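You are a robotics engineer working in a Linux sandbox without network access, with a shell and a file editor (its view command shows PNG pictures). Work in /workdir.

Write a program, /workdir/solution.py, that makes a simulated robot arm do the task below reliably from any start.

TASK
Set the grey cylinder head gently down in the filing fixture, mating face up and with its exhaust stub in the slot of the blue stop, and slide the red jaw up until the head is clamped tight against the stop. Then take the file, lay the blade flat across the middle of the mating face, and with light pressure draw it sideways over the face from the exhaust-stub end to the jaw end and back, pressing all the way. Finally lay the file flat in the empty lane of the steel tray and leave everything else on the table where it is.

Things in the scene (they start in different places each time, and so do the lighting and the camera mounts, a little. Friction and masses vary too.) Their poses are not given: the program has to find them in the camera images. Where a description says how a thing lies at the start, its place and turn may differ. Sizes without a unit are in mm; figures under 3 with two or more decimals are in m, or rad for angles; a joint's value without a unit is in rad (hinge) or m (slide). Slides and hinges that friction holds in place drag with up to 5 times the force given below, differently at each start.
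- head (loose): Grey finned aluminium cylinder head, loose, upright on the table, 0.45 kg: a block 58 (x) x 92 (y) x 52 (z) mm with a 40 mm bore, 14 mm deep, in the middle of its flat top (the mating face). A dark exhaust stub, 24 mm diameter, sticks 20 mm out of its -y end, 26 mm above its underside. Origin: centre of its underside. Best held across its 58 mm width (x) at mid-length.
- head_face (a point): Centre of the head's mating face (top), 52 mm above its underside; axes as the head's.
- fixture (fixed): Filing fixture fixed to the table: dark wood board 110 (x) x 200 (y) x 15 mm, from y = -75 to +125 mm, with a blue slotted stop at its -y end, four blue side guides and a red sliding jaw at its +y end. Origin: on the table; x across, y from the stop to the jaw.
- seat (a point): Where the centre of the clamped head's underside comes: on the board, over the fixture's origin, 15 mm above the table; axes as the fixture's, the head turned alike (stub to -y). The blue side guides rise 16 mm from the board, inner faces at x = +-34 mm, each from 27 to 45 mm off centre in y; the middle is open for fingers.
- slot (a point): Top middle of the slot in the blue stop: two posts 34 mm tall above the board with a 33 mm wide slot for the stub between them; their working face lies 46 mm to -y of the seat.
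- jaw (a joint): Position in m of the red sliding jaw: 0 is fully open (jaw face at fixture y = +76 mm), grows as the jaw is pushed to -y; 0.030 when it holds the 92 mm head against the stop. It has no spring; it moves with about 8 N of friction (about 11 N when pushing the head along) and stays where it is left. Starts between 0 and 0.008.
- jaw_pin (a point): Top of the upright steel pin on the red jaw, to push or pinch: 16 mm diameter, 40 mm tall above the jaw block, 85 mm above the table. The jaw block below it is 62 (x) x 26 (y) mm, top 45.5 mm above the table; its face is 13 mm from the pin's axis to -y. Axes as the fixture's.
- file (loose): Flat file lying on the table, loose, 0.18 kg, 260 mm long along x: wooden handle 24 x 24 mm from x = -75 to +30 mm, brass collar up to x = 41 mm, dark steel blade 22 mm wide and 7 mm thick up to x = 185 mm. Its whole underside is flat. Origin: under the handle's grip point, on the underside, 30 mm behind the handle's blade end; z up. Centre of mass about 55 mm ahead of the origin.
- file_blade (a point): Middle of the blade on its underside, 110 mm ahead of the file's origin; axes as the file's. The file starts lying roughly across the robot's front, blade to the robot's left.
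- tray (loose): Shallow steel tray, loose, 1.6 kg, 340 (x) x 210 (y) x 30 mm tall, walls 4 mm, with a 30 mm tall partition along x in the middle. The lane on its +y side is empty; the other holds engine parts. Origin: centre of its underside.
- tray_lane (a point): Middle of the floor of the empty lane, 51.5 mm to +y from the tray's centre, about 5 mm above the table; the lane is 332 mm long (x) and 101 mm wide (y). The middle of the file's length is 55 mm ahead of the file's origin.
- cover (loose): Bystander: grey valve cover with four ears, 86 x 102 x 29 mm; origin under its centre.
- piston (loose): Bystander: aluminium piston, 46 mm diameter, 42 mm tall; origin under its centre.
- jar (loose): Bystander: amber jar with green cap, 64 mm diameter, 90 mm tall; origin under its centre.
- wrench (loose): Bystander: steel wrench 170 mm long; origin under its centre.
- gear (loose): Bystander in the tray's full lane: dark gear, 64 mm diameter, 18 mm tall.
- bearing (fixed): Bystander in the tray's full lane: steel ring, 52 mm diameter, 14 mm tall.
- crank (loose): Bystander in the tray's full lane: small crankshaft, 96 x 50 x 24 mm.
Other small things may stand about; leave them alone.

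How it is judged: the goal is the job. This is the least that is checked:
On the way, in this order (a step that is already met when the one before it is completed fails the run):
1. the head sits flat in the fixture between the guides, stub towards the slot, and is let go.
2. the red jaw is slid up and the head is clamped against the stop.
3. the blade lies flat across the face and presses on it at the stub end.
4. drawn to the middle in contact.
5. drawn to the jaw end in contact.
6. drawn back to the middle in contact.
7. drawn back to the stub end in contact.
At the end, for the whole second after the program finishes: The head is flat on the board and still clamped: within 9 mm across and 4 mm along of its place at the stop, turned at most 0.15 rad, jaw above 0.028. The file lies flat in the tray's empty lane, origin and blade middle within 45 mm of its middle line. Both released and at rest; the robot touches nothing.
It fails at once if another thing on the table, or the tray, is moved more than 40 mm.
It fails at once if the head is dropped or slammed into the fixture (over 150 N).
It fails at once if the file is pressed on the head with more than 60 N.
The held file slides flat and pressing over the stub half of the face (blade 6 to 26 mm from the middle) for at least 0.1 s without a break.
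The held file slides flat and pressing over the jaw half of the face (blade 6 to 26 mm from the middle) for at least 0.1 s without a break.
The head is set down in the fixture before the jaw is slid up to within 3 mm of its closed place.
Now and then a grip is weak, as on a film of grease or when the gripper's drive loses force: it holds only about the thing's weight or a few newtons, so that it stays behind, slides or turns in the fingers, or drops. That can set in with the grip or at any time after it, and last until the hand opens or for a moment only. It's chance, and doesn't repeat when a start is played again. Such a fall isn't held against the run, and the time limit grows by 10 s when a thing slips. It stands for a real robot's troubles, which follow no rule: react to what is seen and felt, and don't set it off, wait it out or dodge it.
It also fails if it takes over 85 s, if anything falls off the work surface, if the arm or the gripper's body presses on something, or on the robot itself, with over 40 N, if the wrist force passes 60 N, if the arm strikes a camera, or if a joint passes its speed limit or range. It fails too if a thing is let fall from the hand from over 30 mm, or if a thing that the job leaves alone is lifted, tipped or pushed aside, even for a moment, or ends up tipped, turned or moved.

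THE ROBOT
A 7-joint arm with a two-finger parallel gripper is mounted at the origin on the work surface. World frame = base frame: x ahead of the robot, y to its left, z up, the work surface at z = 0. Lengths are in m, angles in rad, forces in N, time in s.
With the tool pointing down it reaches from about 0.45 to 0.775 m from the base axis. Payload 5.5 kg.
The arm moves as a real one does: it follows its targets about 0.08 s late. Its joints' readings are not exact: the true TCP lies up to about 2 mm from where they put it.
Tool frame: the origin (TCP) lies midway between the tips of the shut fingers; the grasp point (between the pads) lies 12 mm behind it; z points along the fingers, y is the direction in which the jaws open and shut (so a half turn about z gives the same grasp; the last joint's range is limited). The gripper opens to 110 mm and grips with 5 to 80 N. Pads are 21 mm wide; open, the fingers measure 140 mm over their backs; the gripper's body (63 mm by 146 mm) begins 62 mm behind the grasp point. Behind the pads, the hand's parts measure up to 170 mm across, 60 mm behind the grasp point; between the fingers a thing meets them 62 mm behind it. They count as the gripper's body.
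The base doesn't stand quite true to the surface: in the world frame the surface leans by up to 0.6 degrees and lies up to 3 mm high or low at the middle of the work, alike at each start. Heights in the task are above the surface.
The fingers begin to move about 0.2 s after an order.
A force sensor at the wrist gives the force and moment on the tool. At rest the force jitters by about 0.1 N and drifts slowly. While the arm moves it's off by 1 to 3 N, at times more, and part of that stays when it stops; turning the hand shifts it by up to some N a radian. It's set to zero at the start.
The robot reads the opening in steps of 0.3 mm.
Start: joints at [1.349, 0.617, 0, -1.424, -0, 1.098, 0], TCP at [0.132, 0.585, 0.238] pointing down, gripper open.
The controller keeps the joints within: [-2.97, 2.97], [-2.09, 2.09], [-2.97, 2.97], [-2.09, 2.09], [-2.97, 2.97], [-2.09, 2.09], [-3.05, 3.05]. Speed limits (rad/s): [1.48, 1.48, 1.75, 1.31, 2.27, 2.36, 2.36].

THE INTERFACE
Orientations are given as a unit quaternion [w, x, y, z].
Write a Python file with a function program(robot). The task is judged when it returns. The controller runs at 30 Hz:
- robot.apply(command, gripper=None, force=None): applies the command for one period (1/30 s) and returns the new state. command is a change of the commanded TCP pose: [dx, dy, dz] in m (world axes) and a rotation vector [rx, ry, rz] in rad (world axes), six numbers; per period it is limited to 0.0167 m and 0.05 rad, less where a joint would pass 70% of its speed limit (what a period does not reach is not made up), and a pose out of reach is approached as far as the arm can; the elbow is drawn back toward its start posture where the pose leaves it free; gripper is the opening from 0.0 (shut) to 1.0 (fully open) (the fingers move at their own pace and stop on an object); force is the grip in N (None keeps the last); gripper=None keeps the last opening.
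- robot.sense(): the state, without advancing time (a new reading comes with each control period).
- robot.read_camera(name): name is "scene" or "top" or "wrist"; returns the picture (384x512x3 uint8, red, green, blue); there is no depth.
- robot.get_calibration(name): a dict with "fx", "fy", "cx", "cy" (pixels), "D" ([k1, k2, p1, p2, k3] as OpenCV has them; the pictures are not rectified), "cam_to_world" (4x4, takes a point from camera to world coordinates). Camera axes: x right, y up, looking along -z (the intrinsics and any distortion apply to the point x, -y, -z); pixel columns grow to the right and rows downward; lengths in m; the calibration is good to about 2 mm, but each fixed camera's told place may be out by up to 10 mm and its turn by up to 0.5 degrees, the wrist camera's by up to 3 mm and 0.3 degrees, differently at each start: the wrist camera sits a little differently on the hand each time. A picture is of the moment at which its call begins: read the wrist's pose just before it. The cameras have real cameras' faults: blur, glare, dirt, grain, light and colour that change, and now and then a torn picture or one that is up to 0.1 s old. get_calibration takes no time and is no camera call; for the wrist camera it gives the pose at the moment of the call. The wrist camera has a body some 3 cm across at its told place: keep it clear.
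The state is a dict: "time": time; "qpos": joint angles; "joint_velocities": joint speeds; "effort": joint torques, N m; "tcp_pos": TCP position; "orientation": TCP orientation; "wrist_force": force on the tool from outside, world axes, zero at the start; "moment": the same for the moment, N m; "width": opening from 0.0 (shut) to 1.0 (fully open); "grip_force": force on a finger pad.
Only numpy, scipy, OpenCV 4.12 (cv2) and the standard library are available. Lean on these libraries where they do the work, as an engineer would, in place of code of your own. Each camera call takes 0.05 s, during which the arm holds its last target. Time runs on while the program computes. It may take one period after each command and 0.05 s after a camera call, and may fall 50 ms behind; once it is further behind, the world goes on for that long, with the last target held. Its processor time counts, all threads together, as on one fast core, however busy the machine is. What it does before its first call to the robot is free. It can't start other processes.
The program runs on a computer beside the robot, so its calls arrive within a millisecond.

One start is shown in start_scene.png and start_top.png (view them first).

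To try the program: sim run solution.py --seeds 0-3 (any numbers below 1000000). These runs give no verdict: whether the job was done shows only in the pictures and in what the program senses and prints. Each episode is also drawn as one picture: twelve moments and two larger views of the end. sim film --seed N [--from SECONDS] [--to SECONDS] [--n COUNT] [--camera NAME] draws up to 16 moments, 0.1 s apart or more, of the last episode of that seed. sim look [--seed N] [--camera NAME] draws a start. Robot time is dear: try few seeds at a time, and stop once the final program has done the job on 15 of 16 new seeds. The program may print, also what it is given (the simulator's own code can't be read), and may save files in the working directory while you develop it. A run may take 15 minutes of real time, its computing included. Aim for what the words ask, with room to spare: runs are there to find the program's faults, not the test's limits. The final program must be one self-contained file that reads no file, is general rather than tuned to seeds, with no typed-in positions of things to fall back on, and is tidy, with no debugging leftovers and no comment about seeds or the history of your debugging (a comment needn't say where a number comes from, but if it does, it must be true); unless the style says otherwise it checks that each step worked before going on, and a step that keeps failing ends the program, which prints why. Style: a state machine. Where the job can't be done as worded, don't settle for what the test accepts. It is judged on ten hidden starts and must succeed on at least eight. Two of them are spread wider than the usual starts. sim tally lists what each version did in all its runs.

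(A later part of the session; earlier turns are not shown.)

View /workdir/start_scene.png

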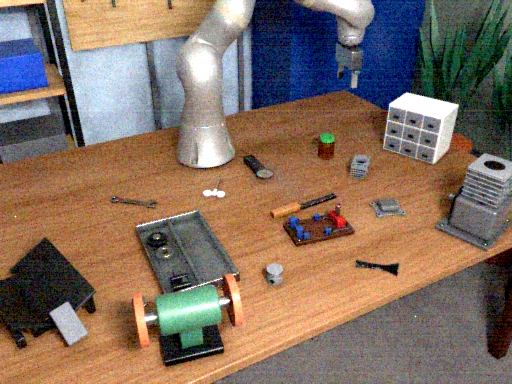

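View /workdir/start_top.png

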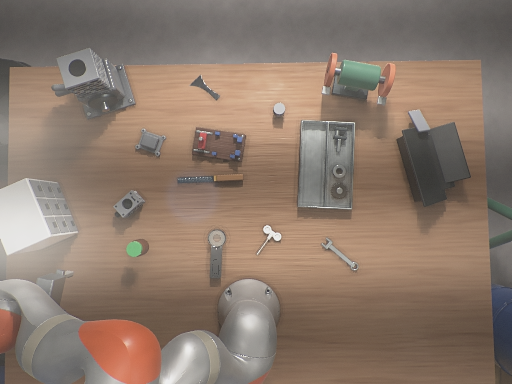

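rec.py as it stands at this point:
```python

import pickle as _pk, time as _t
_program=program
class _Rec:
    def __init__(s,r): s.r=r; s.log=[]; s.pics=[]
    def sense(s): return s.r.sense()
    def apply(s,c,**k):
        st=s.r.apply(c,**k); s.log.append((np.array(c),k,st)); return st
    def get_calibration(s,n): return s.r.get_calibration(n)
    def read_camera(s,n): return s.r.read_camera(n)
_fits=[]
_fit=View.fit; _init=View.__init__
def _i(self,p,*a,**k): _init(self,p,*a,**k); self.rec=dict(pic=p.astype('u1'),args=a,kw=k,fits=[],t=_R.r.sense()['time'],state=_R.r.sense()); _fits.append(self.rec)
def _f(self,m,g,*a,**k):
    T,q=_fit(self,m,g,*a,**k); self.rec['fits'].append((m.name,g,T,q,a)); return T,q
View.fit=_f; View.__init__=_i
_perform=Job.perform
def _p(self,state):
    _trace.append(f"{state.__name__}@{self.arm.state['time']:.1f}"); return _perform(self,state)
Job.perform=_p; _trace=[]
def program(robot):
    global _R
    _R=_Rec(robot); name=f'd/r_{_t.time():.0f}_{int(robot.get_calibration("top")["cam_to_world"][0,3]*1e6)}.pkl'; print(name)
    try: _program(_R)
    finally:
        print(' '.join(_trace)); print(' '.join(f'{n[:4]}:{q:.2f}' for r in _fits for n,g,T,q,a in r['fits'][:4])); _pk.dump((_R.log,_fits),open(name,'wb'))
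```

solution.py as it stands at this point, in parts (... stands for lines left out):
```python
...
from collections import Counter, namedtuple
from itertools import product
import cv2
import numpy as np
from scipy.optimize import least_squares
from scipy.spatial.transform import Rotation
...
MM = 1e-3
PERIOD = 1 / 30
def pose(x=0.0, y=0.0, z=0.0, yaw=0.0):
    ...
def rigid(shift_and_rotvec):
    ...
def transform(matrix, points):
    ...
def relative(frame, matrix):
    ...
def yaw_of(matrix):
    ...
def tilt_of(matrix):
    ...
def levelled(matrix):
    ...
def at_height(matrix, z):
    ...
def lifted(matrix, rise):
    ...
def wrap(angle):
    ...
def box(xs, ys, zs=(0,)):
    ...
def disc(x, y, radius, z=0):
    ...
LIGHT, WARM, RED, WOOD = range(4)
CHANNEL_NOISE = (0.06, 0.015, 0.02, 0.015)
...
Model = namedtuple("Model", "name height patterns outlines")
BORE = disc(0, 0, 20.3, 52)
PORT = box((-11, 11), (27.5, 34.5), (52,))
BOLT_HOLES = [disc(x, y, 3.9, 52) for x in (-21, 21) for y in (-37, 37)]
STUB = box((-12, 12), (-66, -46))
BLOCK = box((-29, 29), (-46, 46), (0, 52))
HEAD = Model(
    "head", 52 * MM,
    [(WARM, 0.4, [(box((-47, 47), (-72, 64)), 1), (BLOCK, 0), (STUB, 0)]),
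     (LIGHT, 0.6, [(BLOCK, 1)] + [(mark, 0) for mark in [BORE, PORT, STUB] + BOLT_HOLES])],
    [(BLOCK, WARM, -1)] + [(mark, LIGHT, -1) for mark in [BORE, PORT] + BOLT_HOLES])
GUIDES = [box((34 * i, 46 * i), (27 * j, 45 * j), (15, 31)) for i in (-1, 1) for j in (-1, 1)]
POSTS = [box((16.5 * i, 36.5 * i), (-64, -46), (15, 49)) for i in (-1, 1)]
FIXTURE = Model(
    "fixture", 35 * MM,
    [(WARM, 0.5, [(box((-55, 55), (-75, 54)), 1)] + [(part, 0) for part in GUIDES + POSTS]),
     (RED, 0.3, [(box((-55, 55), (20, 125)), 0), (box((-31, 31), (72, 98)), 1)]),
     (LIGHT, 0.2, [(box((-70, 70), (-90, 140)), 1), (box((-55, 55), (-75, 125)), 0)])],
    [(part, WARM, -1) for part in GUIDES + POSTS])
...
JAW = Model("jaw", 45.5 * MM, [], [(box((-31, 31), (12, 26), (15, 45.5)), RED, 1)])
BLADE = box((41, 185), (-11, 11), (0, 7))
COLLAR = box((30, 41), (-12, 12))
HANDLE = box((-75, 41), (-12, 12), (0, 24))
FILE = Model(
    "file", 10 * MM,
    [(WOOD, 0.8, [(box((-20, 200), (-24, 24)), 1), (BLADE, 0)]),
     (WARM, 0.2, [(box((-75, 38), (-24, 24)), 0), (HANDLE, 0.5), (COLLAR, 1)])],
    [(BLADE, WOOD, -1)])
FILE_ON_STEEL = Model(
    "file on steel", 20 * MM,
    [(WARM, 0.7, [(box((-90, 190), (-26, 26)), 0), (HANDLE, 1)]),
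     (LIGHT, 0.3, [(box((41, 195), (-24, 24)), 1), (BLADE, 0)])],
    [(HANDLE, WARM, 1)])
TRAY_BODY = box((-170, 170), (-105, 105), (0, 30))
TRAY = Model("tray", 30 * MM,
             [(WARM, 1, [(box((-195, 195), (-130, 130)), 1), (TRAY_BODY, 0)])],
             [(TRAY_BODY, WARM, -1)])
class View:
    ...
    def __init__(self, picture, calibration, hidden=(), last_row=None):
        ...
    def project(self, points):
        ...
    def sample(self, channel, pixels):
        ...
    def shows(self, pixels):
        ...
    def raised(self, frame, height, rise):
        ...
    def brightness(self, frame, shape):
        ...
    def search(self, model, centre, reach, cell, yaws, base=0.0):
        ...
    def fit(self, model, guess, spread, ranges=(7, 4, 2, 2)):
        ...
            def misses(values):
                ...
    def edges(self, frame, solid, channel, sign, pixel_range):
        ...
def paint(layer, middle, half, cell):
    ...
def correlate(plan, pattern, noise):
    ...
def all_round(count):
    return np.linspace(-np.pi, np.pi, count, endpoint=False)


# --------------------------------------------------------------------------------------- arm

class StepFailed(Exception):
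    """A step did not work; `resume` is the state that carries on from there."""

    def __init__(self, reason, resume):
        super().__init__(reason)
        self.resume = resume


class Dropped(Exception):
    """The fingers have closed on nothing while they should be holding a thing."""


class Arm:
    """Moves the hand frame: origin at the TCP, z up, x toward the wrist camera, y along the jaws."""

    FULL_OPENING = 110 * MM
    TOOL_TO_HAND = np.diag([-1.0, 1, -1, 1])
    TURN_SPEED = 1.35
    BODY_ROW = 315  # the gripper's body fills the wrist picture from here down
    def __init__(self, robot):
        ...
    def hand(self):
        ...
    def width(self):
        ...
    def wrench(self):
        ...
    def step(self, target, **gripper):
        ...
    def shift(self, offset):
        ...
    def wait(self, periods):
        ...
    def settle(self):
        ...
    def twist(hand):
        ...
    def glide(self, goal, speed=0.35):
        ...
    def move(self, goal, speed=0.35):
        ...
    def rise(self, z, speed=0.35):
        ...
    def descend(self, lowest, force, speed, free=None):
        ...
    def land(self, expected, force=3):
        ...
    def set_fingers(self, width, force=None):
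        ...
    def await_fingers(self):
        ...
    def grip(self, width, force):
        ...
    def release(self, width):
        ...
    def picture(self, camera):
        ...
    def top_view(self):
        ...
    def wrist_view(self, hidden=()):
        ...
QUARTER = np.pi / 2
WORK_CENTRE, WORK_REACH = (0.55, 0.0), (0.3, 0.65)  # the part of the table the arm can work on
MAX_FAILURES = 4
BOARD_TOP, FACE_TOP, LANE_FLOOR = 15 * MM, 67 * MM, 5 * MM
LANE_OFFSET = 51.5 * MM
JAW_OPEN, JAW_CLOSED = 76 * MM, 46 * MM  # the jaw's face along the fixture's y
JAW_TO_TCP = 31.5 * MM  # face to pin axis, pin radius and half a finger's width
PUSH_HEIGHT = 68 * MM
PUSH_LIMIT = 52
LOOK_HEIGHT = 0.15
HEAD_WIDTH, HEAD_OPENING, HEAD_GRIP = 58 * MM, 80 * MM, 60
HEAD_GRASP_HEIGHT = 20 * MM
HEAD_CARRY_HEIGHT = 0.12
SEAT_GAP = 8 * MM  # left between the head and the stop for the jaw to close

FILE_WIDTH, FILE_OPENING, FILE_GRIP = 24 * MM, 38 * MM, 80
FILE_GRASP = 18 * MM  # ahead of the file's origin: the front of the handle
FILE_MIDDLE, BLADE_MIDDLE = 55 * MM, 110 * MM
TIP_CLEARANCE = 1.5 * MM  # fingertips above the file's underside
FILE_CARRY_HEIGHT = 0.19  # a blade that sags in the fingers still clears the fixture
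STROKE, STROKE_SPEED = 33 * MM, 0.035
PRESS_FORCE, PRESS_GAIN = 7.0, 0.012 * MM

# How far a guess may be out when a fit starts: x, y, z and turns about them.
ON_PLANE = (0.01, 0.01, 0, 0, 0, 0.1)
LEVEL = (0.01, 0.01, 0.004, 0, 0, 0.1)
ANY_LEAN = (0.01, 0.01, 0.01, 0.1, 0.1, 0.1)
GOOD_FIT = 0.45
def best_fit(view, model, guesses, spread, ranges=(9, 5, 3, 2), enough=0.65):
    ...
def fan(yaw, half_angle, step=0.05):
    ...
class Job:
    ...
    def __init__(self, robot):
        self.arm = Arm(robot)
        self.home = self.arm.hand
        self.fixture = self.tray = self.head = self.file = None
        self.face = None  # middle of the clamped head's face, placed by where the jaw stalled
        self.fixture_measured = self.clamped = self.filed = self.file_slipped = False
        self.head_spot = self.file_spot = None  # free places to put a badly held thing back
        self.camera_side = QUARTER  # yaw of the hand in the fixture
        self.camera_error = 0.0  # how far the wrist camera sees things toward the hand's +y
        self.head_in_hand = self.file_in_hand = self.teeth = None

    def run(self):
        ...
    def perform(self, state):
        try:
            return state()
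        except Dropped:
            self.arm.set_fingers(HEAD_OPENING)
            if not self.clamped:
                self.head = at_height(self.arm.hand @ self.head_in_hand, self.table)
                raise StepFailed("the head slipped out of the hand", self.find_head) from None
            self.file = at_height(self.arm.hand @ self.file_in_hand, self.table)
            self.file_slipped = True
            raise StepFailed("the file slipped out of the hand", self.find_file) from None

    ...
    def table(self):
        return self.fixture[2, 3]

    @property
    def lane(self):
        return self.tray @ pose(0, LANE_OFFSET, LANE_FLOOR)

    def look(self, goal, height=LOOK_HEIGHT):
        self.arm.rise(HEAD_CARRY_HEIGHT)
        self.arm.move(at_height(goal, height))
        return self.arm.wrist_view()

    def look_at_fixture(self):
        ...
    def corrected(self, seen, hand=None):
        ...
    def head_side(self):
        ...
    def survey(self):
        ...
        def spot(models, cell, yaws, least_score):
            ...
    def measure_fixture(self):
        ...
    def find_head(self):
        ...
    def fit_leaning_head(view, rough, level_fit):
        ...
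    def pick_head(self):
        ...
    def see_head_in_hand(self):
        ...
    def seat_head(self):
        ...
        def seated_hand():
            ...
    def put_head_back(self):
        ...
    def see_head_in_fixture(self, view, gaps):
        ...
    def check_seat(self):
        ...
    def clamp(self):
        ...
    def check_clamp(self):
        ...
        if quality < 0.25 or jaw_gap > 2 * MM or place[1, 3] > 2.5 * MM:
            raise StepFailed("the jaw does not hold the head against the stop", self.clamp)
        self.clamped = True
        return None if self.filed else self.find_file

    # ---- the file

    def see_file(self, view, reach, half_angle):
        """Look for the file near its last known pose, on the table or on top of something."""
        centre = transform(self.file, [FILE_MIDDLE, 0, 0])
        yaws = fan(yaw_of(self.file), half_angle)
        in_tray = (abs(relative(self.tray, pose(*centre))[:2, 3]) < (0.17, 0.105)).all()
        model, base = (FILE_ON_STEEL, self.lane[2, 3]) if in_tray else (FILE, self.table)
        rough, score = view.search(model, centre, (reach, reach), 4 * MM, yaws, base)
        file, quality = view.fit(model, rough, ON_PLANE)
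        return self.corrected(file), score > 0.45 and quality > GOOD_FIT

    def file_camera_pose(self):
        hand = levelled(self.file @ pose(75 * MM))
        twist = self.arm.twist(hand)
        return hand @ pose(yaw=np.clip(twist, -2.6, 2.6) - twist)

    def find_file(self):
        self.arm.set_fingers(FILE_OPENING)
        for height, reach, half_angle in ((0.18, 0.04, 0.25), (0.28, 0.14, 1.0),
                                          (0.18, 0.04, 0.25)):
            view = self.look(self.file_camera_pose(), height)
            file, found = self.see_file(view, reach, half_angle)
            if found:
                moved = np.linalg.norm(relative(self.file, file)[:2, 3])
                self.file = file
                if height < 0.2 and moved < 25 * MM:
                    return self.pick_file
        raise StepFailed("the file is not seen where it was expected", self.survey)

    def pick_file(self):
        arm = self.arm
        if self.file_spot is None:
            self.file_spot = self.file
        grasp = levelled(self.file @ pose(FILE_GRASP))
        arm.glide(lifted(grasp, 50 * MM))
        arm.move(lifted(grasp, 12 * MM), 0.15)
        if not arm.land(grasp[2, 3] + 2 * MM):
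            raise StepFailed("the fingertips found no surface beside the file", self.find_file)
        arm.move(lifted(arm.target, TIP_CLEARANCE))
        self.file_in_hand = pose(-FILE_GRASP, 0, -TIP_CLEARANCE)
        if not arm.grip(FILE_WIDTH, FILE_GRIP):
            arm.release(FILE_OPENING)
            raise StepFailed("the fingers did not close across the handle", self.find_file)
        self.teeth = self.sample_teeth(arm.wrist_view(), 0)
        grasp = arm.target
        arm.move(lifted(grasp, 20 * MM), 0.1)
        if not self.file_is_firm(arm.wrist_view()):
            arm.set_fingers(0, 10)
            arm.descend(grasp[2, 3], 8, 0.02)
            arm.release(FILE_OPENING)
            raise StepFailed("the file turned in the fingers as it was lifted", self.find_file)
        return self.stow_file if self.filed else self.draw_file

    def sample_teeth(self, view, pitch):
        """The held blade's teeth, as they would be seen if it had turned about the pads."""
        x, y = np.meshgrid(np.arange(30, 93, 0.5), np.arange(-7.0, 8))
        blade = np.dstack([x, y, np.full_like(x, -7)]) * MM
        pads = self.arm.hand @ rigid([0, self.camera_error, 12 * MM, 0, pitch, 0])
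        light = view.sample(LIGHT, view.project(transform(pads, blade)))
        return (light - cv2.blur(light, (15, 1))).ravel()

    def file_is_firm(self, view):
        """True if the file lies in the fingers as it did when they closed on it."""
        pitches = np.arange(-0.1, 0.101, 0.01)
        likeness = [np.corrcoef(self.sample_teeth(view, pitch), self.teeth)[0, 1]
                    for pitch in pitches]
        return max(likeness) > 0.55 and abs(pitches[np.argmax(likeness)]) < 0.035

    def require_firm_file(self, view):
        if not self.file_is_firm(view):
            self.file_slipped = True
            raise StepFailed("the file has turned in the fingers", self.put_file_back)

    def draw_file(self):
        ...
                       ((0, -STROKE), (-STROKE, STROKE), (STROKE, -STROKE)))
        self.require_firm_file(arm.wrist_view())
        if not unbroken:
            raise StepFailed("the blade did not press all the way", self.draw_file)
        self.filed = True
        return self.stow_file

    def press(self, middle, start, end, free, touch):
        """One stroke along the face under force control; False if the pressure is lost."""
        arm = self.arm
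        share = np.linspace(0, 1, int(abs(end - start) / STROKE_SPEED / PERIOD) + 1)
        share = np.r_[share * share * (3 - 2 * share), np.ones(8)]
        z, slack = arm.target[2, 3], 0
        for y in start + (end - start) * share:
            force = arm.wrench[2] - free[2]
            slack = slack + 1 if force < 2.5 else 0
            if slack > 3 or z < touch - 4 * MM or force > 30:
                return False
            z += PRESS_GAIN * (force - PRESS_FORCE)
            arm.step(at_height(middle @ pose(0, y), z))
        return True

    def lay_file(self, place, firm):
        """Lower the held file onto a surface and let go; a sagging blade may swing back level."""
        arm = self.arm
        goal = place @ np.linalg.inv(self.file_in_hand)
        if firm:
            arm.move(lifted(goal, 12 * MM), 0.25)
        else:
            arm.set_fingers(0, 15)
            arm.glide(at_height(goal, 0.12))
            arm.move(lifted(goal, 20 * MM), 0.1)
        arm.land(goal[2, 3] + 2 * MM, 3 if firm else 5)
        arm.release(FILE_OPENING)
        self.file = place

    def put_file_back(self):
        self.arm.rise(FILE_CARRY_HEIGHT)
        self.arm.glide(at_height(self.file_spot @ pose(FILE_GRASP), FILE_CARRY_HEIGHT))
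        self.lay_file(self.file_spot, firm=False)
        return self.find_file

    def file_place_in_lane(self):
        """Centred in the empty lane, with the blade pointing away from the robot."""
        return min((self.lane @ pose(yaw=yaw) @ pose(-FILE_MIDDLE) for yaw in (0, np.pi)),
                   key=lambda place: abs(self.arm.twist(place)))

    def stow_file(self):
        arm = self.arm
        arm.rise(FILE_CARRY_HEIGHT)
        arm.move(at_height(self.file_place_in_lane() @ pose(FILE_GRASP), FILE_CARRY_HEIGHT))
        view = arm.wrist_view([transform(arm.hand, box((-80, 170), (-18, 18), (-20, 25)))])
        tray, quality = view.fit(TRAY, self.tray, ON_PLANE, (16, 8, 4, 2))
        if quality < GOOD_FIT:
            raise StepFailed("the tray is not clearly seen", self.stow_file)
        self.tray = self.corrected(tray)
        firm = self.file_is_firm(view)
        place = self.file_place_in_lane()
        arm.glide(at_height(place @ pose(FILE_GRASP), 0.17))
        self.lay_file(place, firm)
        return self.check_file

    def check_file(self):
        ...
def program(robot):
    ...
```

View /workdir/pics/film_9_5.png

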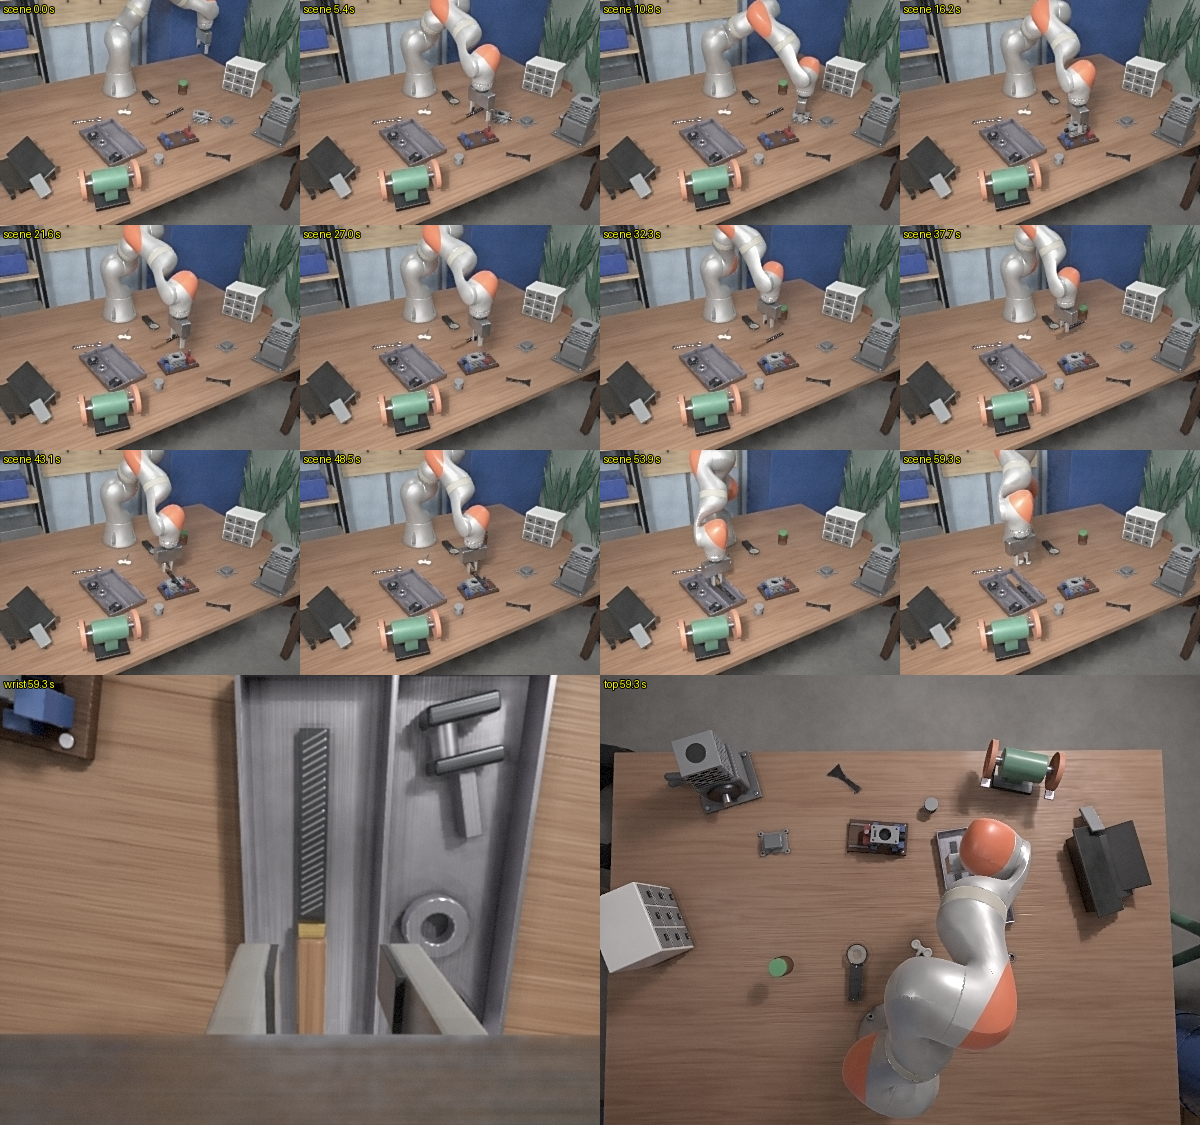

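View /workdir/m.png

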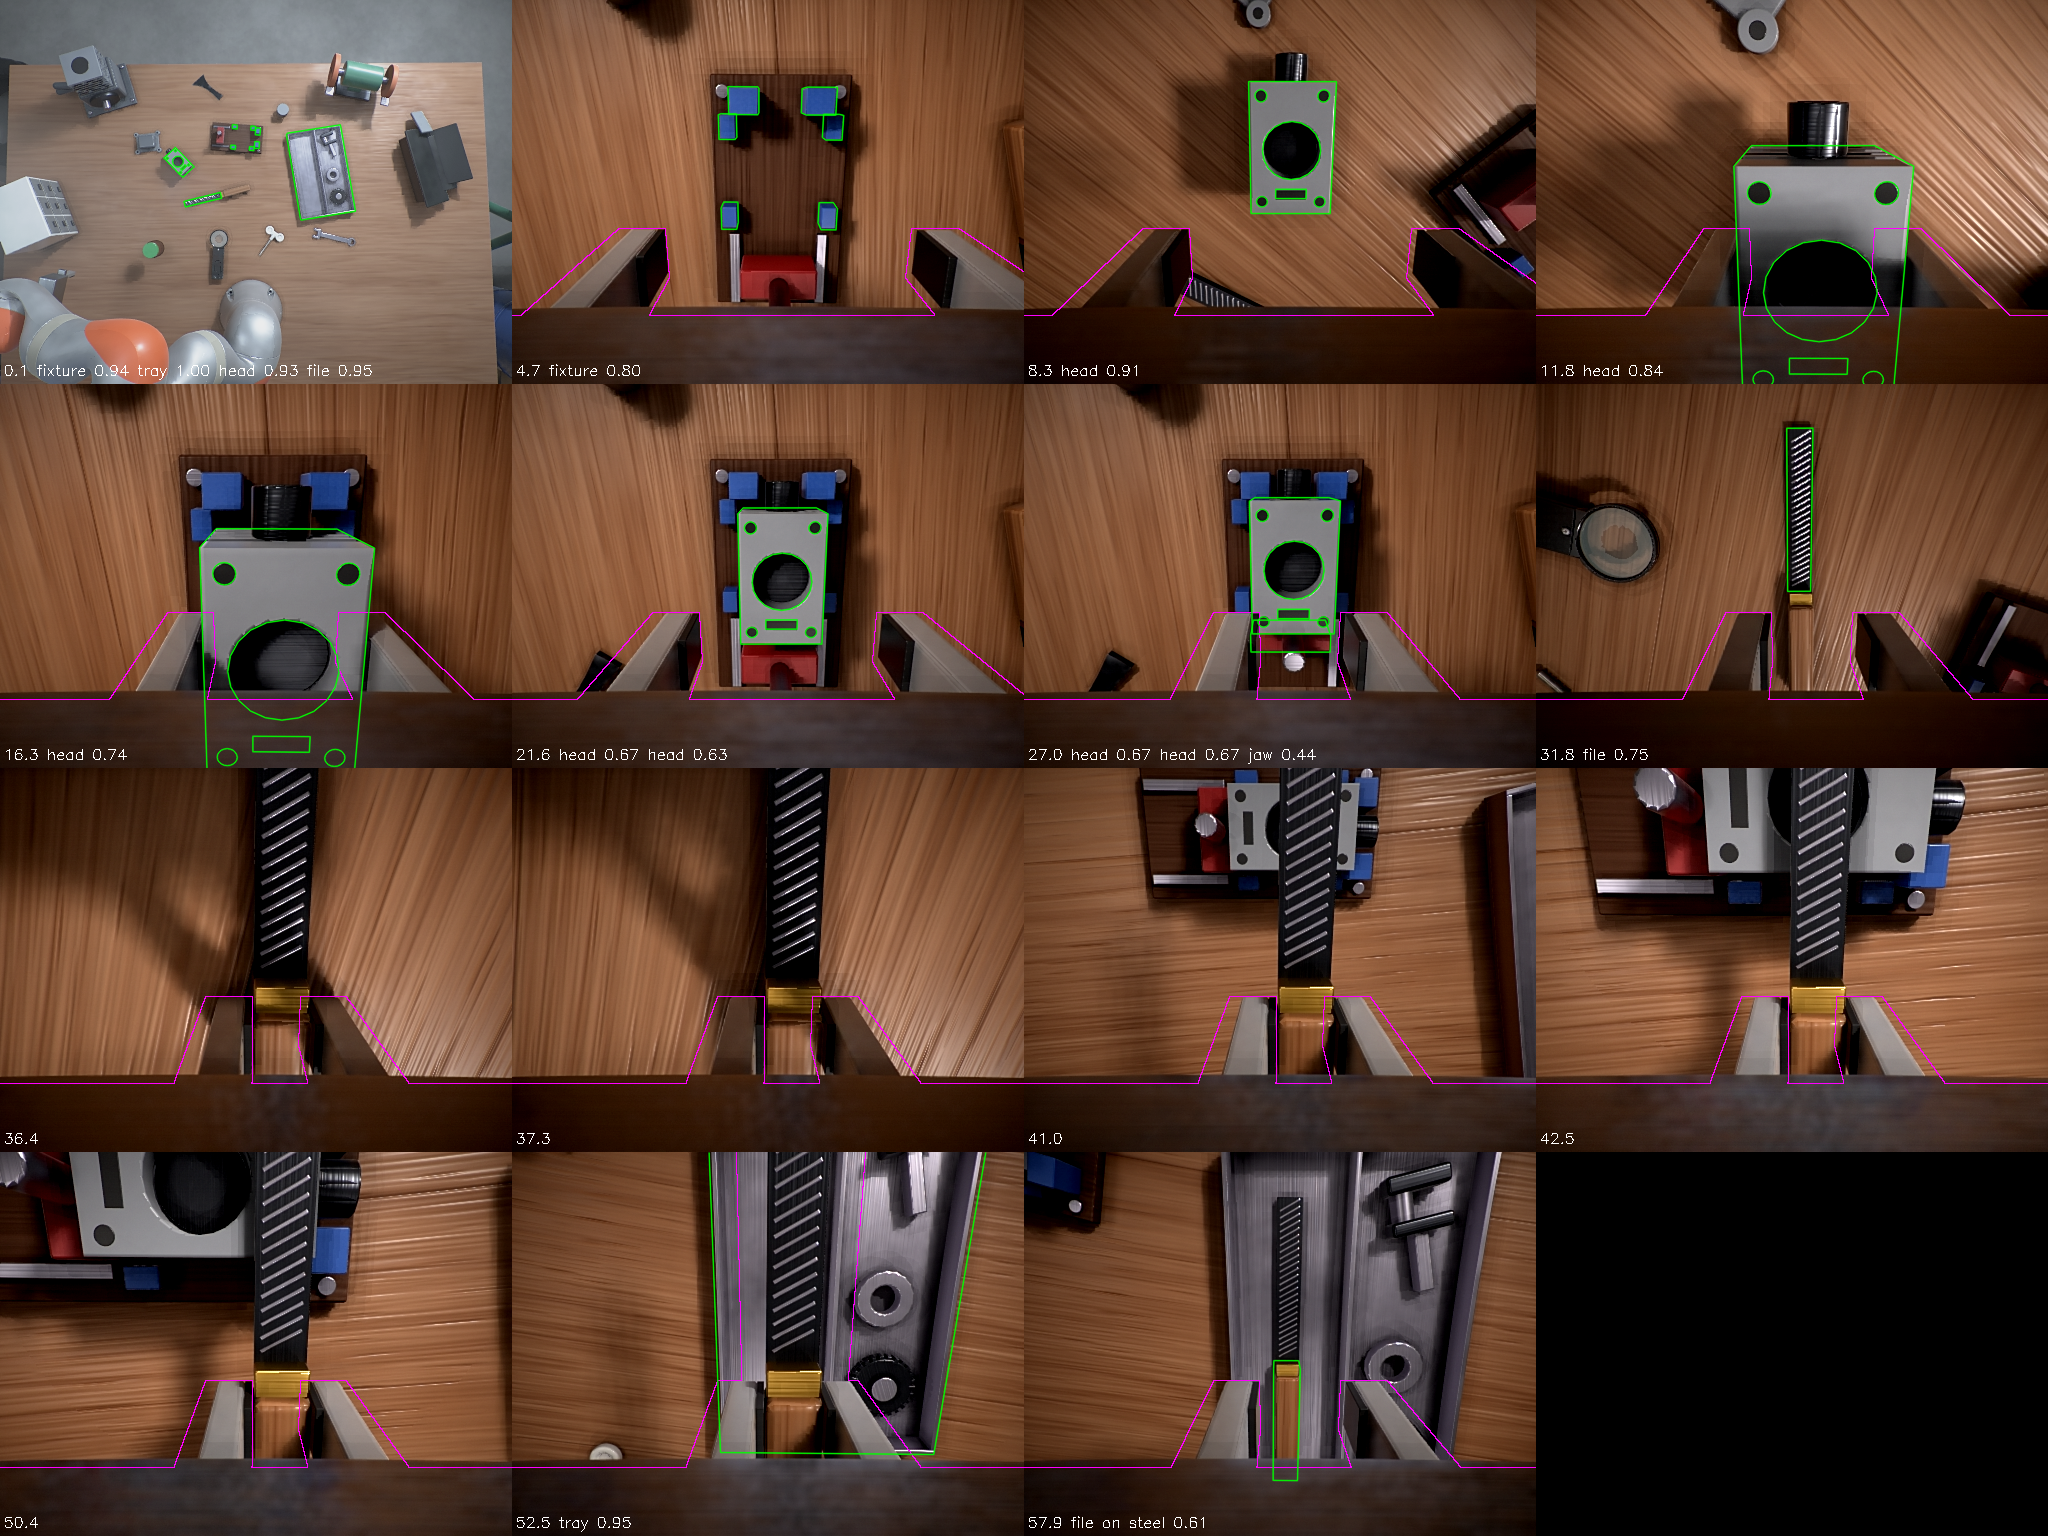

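```bash
cd /workdir; python3 - <<'E'
s=open('part2.py').read()
s=s.replace("BODY_ROW = 315","BODY_ROW = 300")
open('part2.py','w').write(s)
s=open('part3.py').read()
a=s.index("    def pick_file"); b=s.index("    def sample_teeth")
s=s[:a]+'''    def pick_file(self):
        arm = self.arm
        grasp = levelled(self.file @ pose(FILE_GRASP))
        arm.glide(lifted(grasp, 50 * MM))
        if self.file_on_face:
            arm.move(lifted(grasp, TIP_CLEARANCE + self.height_error), 0.1)
        else:
            arm.move(lifted(grasp, 11 * MM), 0.15)
            if not arm.land(grasp[2, 3] + 2 * MM):
                raise StepFailed("the fingertips found no surface beside the file", self.find_file)
            self.height_error = np.clip(arm.target[2, 3] - grasp[2, 3], -5 * MM, 5 * MM)
            arm.glide(lifted(arm.target, TIP_CLEARANCE))
        if not arm.grip(FILE_WIDTH, FILE_GRIP):
            arm.release(FILE_OPENING)
            raise StepFailed("the fingers did not close across the handle", self.find_file)
        self.teeth = self.sample_teeth(arm.wrist_view(), 0)
        grasp = arm.target
        arm.move(lifted(grasp, 20 * MM), 0.1)
        if not self.file_is_firm(arm.wrist_view()):
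            arm.set_fingers(0, LOOSE_GRIP)
            arm.descend(grasp[2, 3], 8, 0.015)
            arm.release(FILE_OPENING)
            raise StepFailed("the file turned in the fingers as it was lifted", self.find_file)
        return self.stow_file if self.filed else self.draw_file

'''+s[b:]
a=s.index("    def require_firm_file"); b=s.index("    def press(")
s=s[:a]+'''    def require_firm_file(self):
        if not self.file_is_firm(self.arm.wrist_view()):
            raise StepFailed("the file has turned in the fingers", self.rest_file_on_face)

    def hand_for_file(self, place):
        return lifted(place @ np.linalg.inv(FILE_IN_HAND), self.height_error)

    def draw_file(self):
        """Lay the blade across the middle of the face, then draw it from end to end and back."""
        arm = self.arm
        middle = self.hand_for_file(self.face @ pose(-BLADE_MIDDLE))
        if not self.file_on_face:
            arm.rise(FILE_CARRY_HEIGHT)
            arm.move(at_height(middle, FILE_CARRY_HEIGHT))
            self.require_firm_file()
        arm.move(lifted(middle, 6 * MM), 0.25)
        self.require_firm_file()
        free = arm.wait(3)
        if not arm.descend(middle[2, 3] - 6 * MM, 3, 0.006, free):
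            raise StepFailed("the blade met no resistance", self.rest_file_on_face)
        touch = arm.target[2, 3]
        for start, end in ((0, 0), (0, -STROKE), (-STROKE, STROKE), (STROKE, -STROKE)):
            if not self.press(middle, start, end, free, touch):
                raise StepFailed("the blade did not keep pressing", self.rest_file_on_face)
        self.require_firm_file()
        self.filed = True
        return self.stow_file

'''+s[b:]
a=s.index("    def lay_file"); b=s.index("    def file_place_in_lane")
s=s[:a]+'''    def rest_file_on_face(self):
        """Put a badly held file down where it is, balanced on the head, to take it afresh."""
        arm = self.arm
        self.file = self.face @ pose(-FILE_MIDDLE - 10 * MM)
        goal = self.hand_for_file(self.file)
        arm.glide(at_height(goal, max(arm.target[2, 3], goal[2, 3] + 2 * MM)), 0.1)
        arm.set_fingers(0, LOOSE_GRIP)
        if arm.target[2, 3] > goal[2, 3] + 20 * MM:
            arm.move(lifted(goal, 20 * MM), 0.1)
        arm.descend(goal[2, 3] + 1 * MM, 8, 0.015)
        arm.release(FILE_OPENING)
        self.file_slipped = True
        return self.find_file

'''+s[b:]
s=s.replace('''        firm = self.file_is_firm(view)
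        place = self.file_place_in_lane()
        arm.glide(at_height(place @ pose(FILE_GRASP), 0.17))
        self.lay_file(place, firm)
''','''        self.file = self.file_place_in_lane()
        goal = self.hand_for_file(self.file)
        if self.file_is_firm(view):
            arm.move(lifted(goal, 10 * MM), 0.25)
            arm.land(goal[2, 3])
        else:
            arm.set_fingers(0, LOOSE_GRIP)
            arm.glide(at_height(goal, FILE_CARRY_HEIGHT))
            arm.move(lifted(goal, 20 * MM), 0.12)
            arm.land(goal[2, 3], 8)
        arm.release(FILE_OPENING)
''')
s=s.replace("at_height(self.arm.hand @ self.file_in_hand, self.table)","at_height(self.arm.hand @ FILE_IN_HAND, self.table)")
s=s.replace("self.head_in_hand = self.file_in_hand = self.teeth = None","self.height_error = 0.0  # how much higher the table is felt than it is seen\n        self.head_in_hand = self.teeth = None")
s=s.replace("self.head_spot = self.file_spot = None  # free places to put a badly held thing back","self.head_spot = None  # where the head stood: a free place to put it back")
s=s.replace("FILE_CARRY_HEIGHT = 0.19","FILE_IN_HAND = pose(-FILE_GRASP, 0, -TIP_CLEARANCE)\nLOOSE_GRIP = 15  # lets a sagging blade swing level as it is put down\nFILE_CARRY_HEIGHT = 0.19")
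s=s.replace('''    def look(self''','''    @property
    def file_on_face(self):
        return self.file[2, 3] > self.table + FACE_TOP - 5 * MM

    def look(self''')
a=s.index("    def see_file"); b=s.index("    def file_camera_pose")
s=s[:a]+'''    def see_file(self, view, reach, half_angle):
        """Look for the file near its last known pose: on the face, in the tray or on the table."""
        centre = transform(self.file, [FILE_MIDDLE, 0, 0])
        if self.file_on_face and reach < 0.1:
            model, base, least = FILE, self.face[2, 3], 0.3
        elif (abs(relative(self.tray, pose(*centre))[:2, 3]) < (0.17, 0.105)).all():
            model, base, least = FILE_ON_STEEL, self.lane[2, 3], 0.4
        else:
            model, base, least = FILE, self.table, 0.45
        rough, score = view.search(model, centre, (reach, reach), 4 * MM,
                                   fan(yaw_of(self.file), half_angle), base)
        file, quality = view.fit(model, rough, ON_PLANE)
        return self.corrected(file), min(score, quality) > least

'''+s[b:]
s=s.replace("view = self.look(self.file_camera_pose(), height)","view = self.look(self.file_camera_pose(), self.file[2, 3] + height)")
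open('part3.py','w').write(s)
s=open('rec.py').read()
s=s.replace('''    def apply(s,c,**k):
''','''    def apply(s,c,**k):
        now=s.r.sense(); t=now['time']
        if k.get('gripper') is not None: s.g=k['gripper']
        if k.get('force') is not None: s.f=k['force']
        if s.on and s.g>0: s.on=False; k=dict(gripper=s.g,force=s.f)
        elif s.on and t>s.until: s.on=False; k=dict(gripper=s.g,force=s.f)
        elif s.on: k={}
        elif _INJ and _INJ[0][0] in _entered and t>_entered[_INJ[0][0]]+_INJ[0][1]:
            _,_,gap,dur=_INJ.pop(0); s.on=True; s.until=t+dur; print('INJECT',round(t,2),gap,dur); _entered.clear()
            k=dict(gripper=0 if gap is None else now['width']+gap/110,force=5)
''').replace("s.pics=[]","s.on=False; s.g=1; s.f=40").replace("    _trace.append","    _entered[state.__name__]=self.arm.state['time']; _trace.append").replace("_trace=[]","_trace=[]; _entered={}")
s=s.replace("def _f(self","""_search=View.search
def _s(self,m,*a,**k):
    T,q=_search(self,m,*a,**k); _trace.append(f'[{q:.2f}]'); return T,q
View.search=_s
def _f(self""")
open('rec.py','w').write(s)
E
cat > mk.sh <<'E'
cat part1.py part2.py part3.py > solution.py; (cat solution.py; echo "_INJ=[$1]"; cat rec.py) > dev.py
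E
sh mk.sh "('seat_head',1.2,3,.3),('draw_file',8.5,None,99)"; sim run dev.py --seeds 7; python3 show.py $(ls -t d/r_* | head -1)
```

View /workdir/m.png

```text
seed 7: ran (51.6 s, 5.42 s of it while the program computed)
  peaks (forces smoothed over 0.04 s; joint_speed as a share of its limit): {'wrist_N': 7.56, 'joint_speed': 0.58}
  printed:
    d/r_1799218282_366012.pkl
    INJECT 10.82 3 0.3
    11.4 s, seat_head: the head slipped out of the hand
    14.8 s, find_head: the head is not seen upright where it was expected
    26.4 s, find_head: the head is not seen upright where it was expected
    38.1 s, find_head: the head is not seen upright where it was expected
    49.7 s, find_head: the head is not seen upright where it was expected
    Giving up: find_head keeps failing.
    survey@0.0 [0.71] [0.99] [0.90] [0.81] measure_fixture@0.0 [0.73] find_head@4.7 [0.87] pick_head@6.6 seat_head@9.6 find_head@11.4 [0.43] [0.46] [0.43] survey@14.8 [0.57] find_head@19.1 [0.54] [0.55] [0.53] survey@26.4 [0.57] find_head@30.7 [0.54] [0.55] [0.53] survey@38.1 [0.57] find_head@42.4 [0.54] [0.55] [0.53]
    fixt:0.94 tray:1.00 head:0.96 file:0.95 fixt:0.72 head:0.86 head:0.81 head:0.22 head:0.21 head:0.25 head:0.27 head:0.42 head:0.46 head:0.47 head:0.49 head:0.23 head:0.27 head:0.26 head:0.26 head:0.36 head:0.31 head:0.31 head:0.42 head:0.32 head:0.46 head:0.34 head:0.36 head:0.30 head:0.34 head:0.36 head:0.32 head:0.29 head:0.37 head:0.31 head:0.34 head:0.32 head:0.33 head:0.46 head:0.37 head:0.38 head:0.48 head:0.32 head:0.29 head:0.30 head:0.27 head:0.36 head:0.33 head:0.34 head:0.30 head:0.35 head:0.45 head:0.35 head:0.34 head:0.39 head:0.33 head:0.28 head:0.30 head:0.27
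seed 7 drawn, picture: /workdir/pics/film_10_7.png
1 run
```

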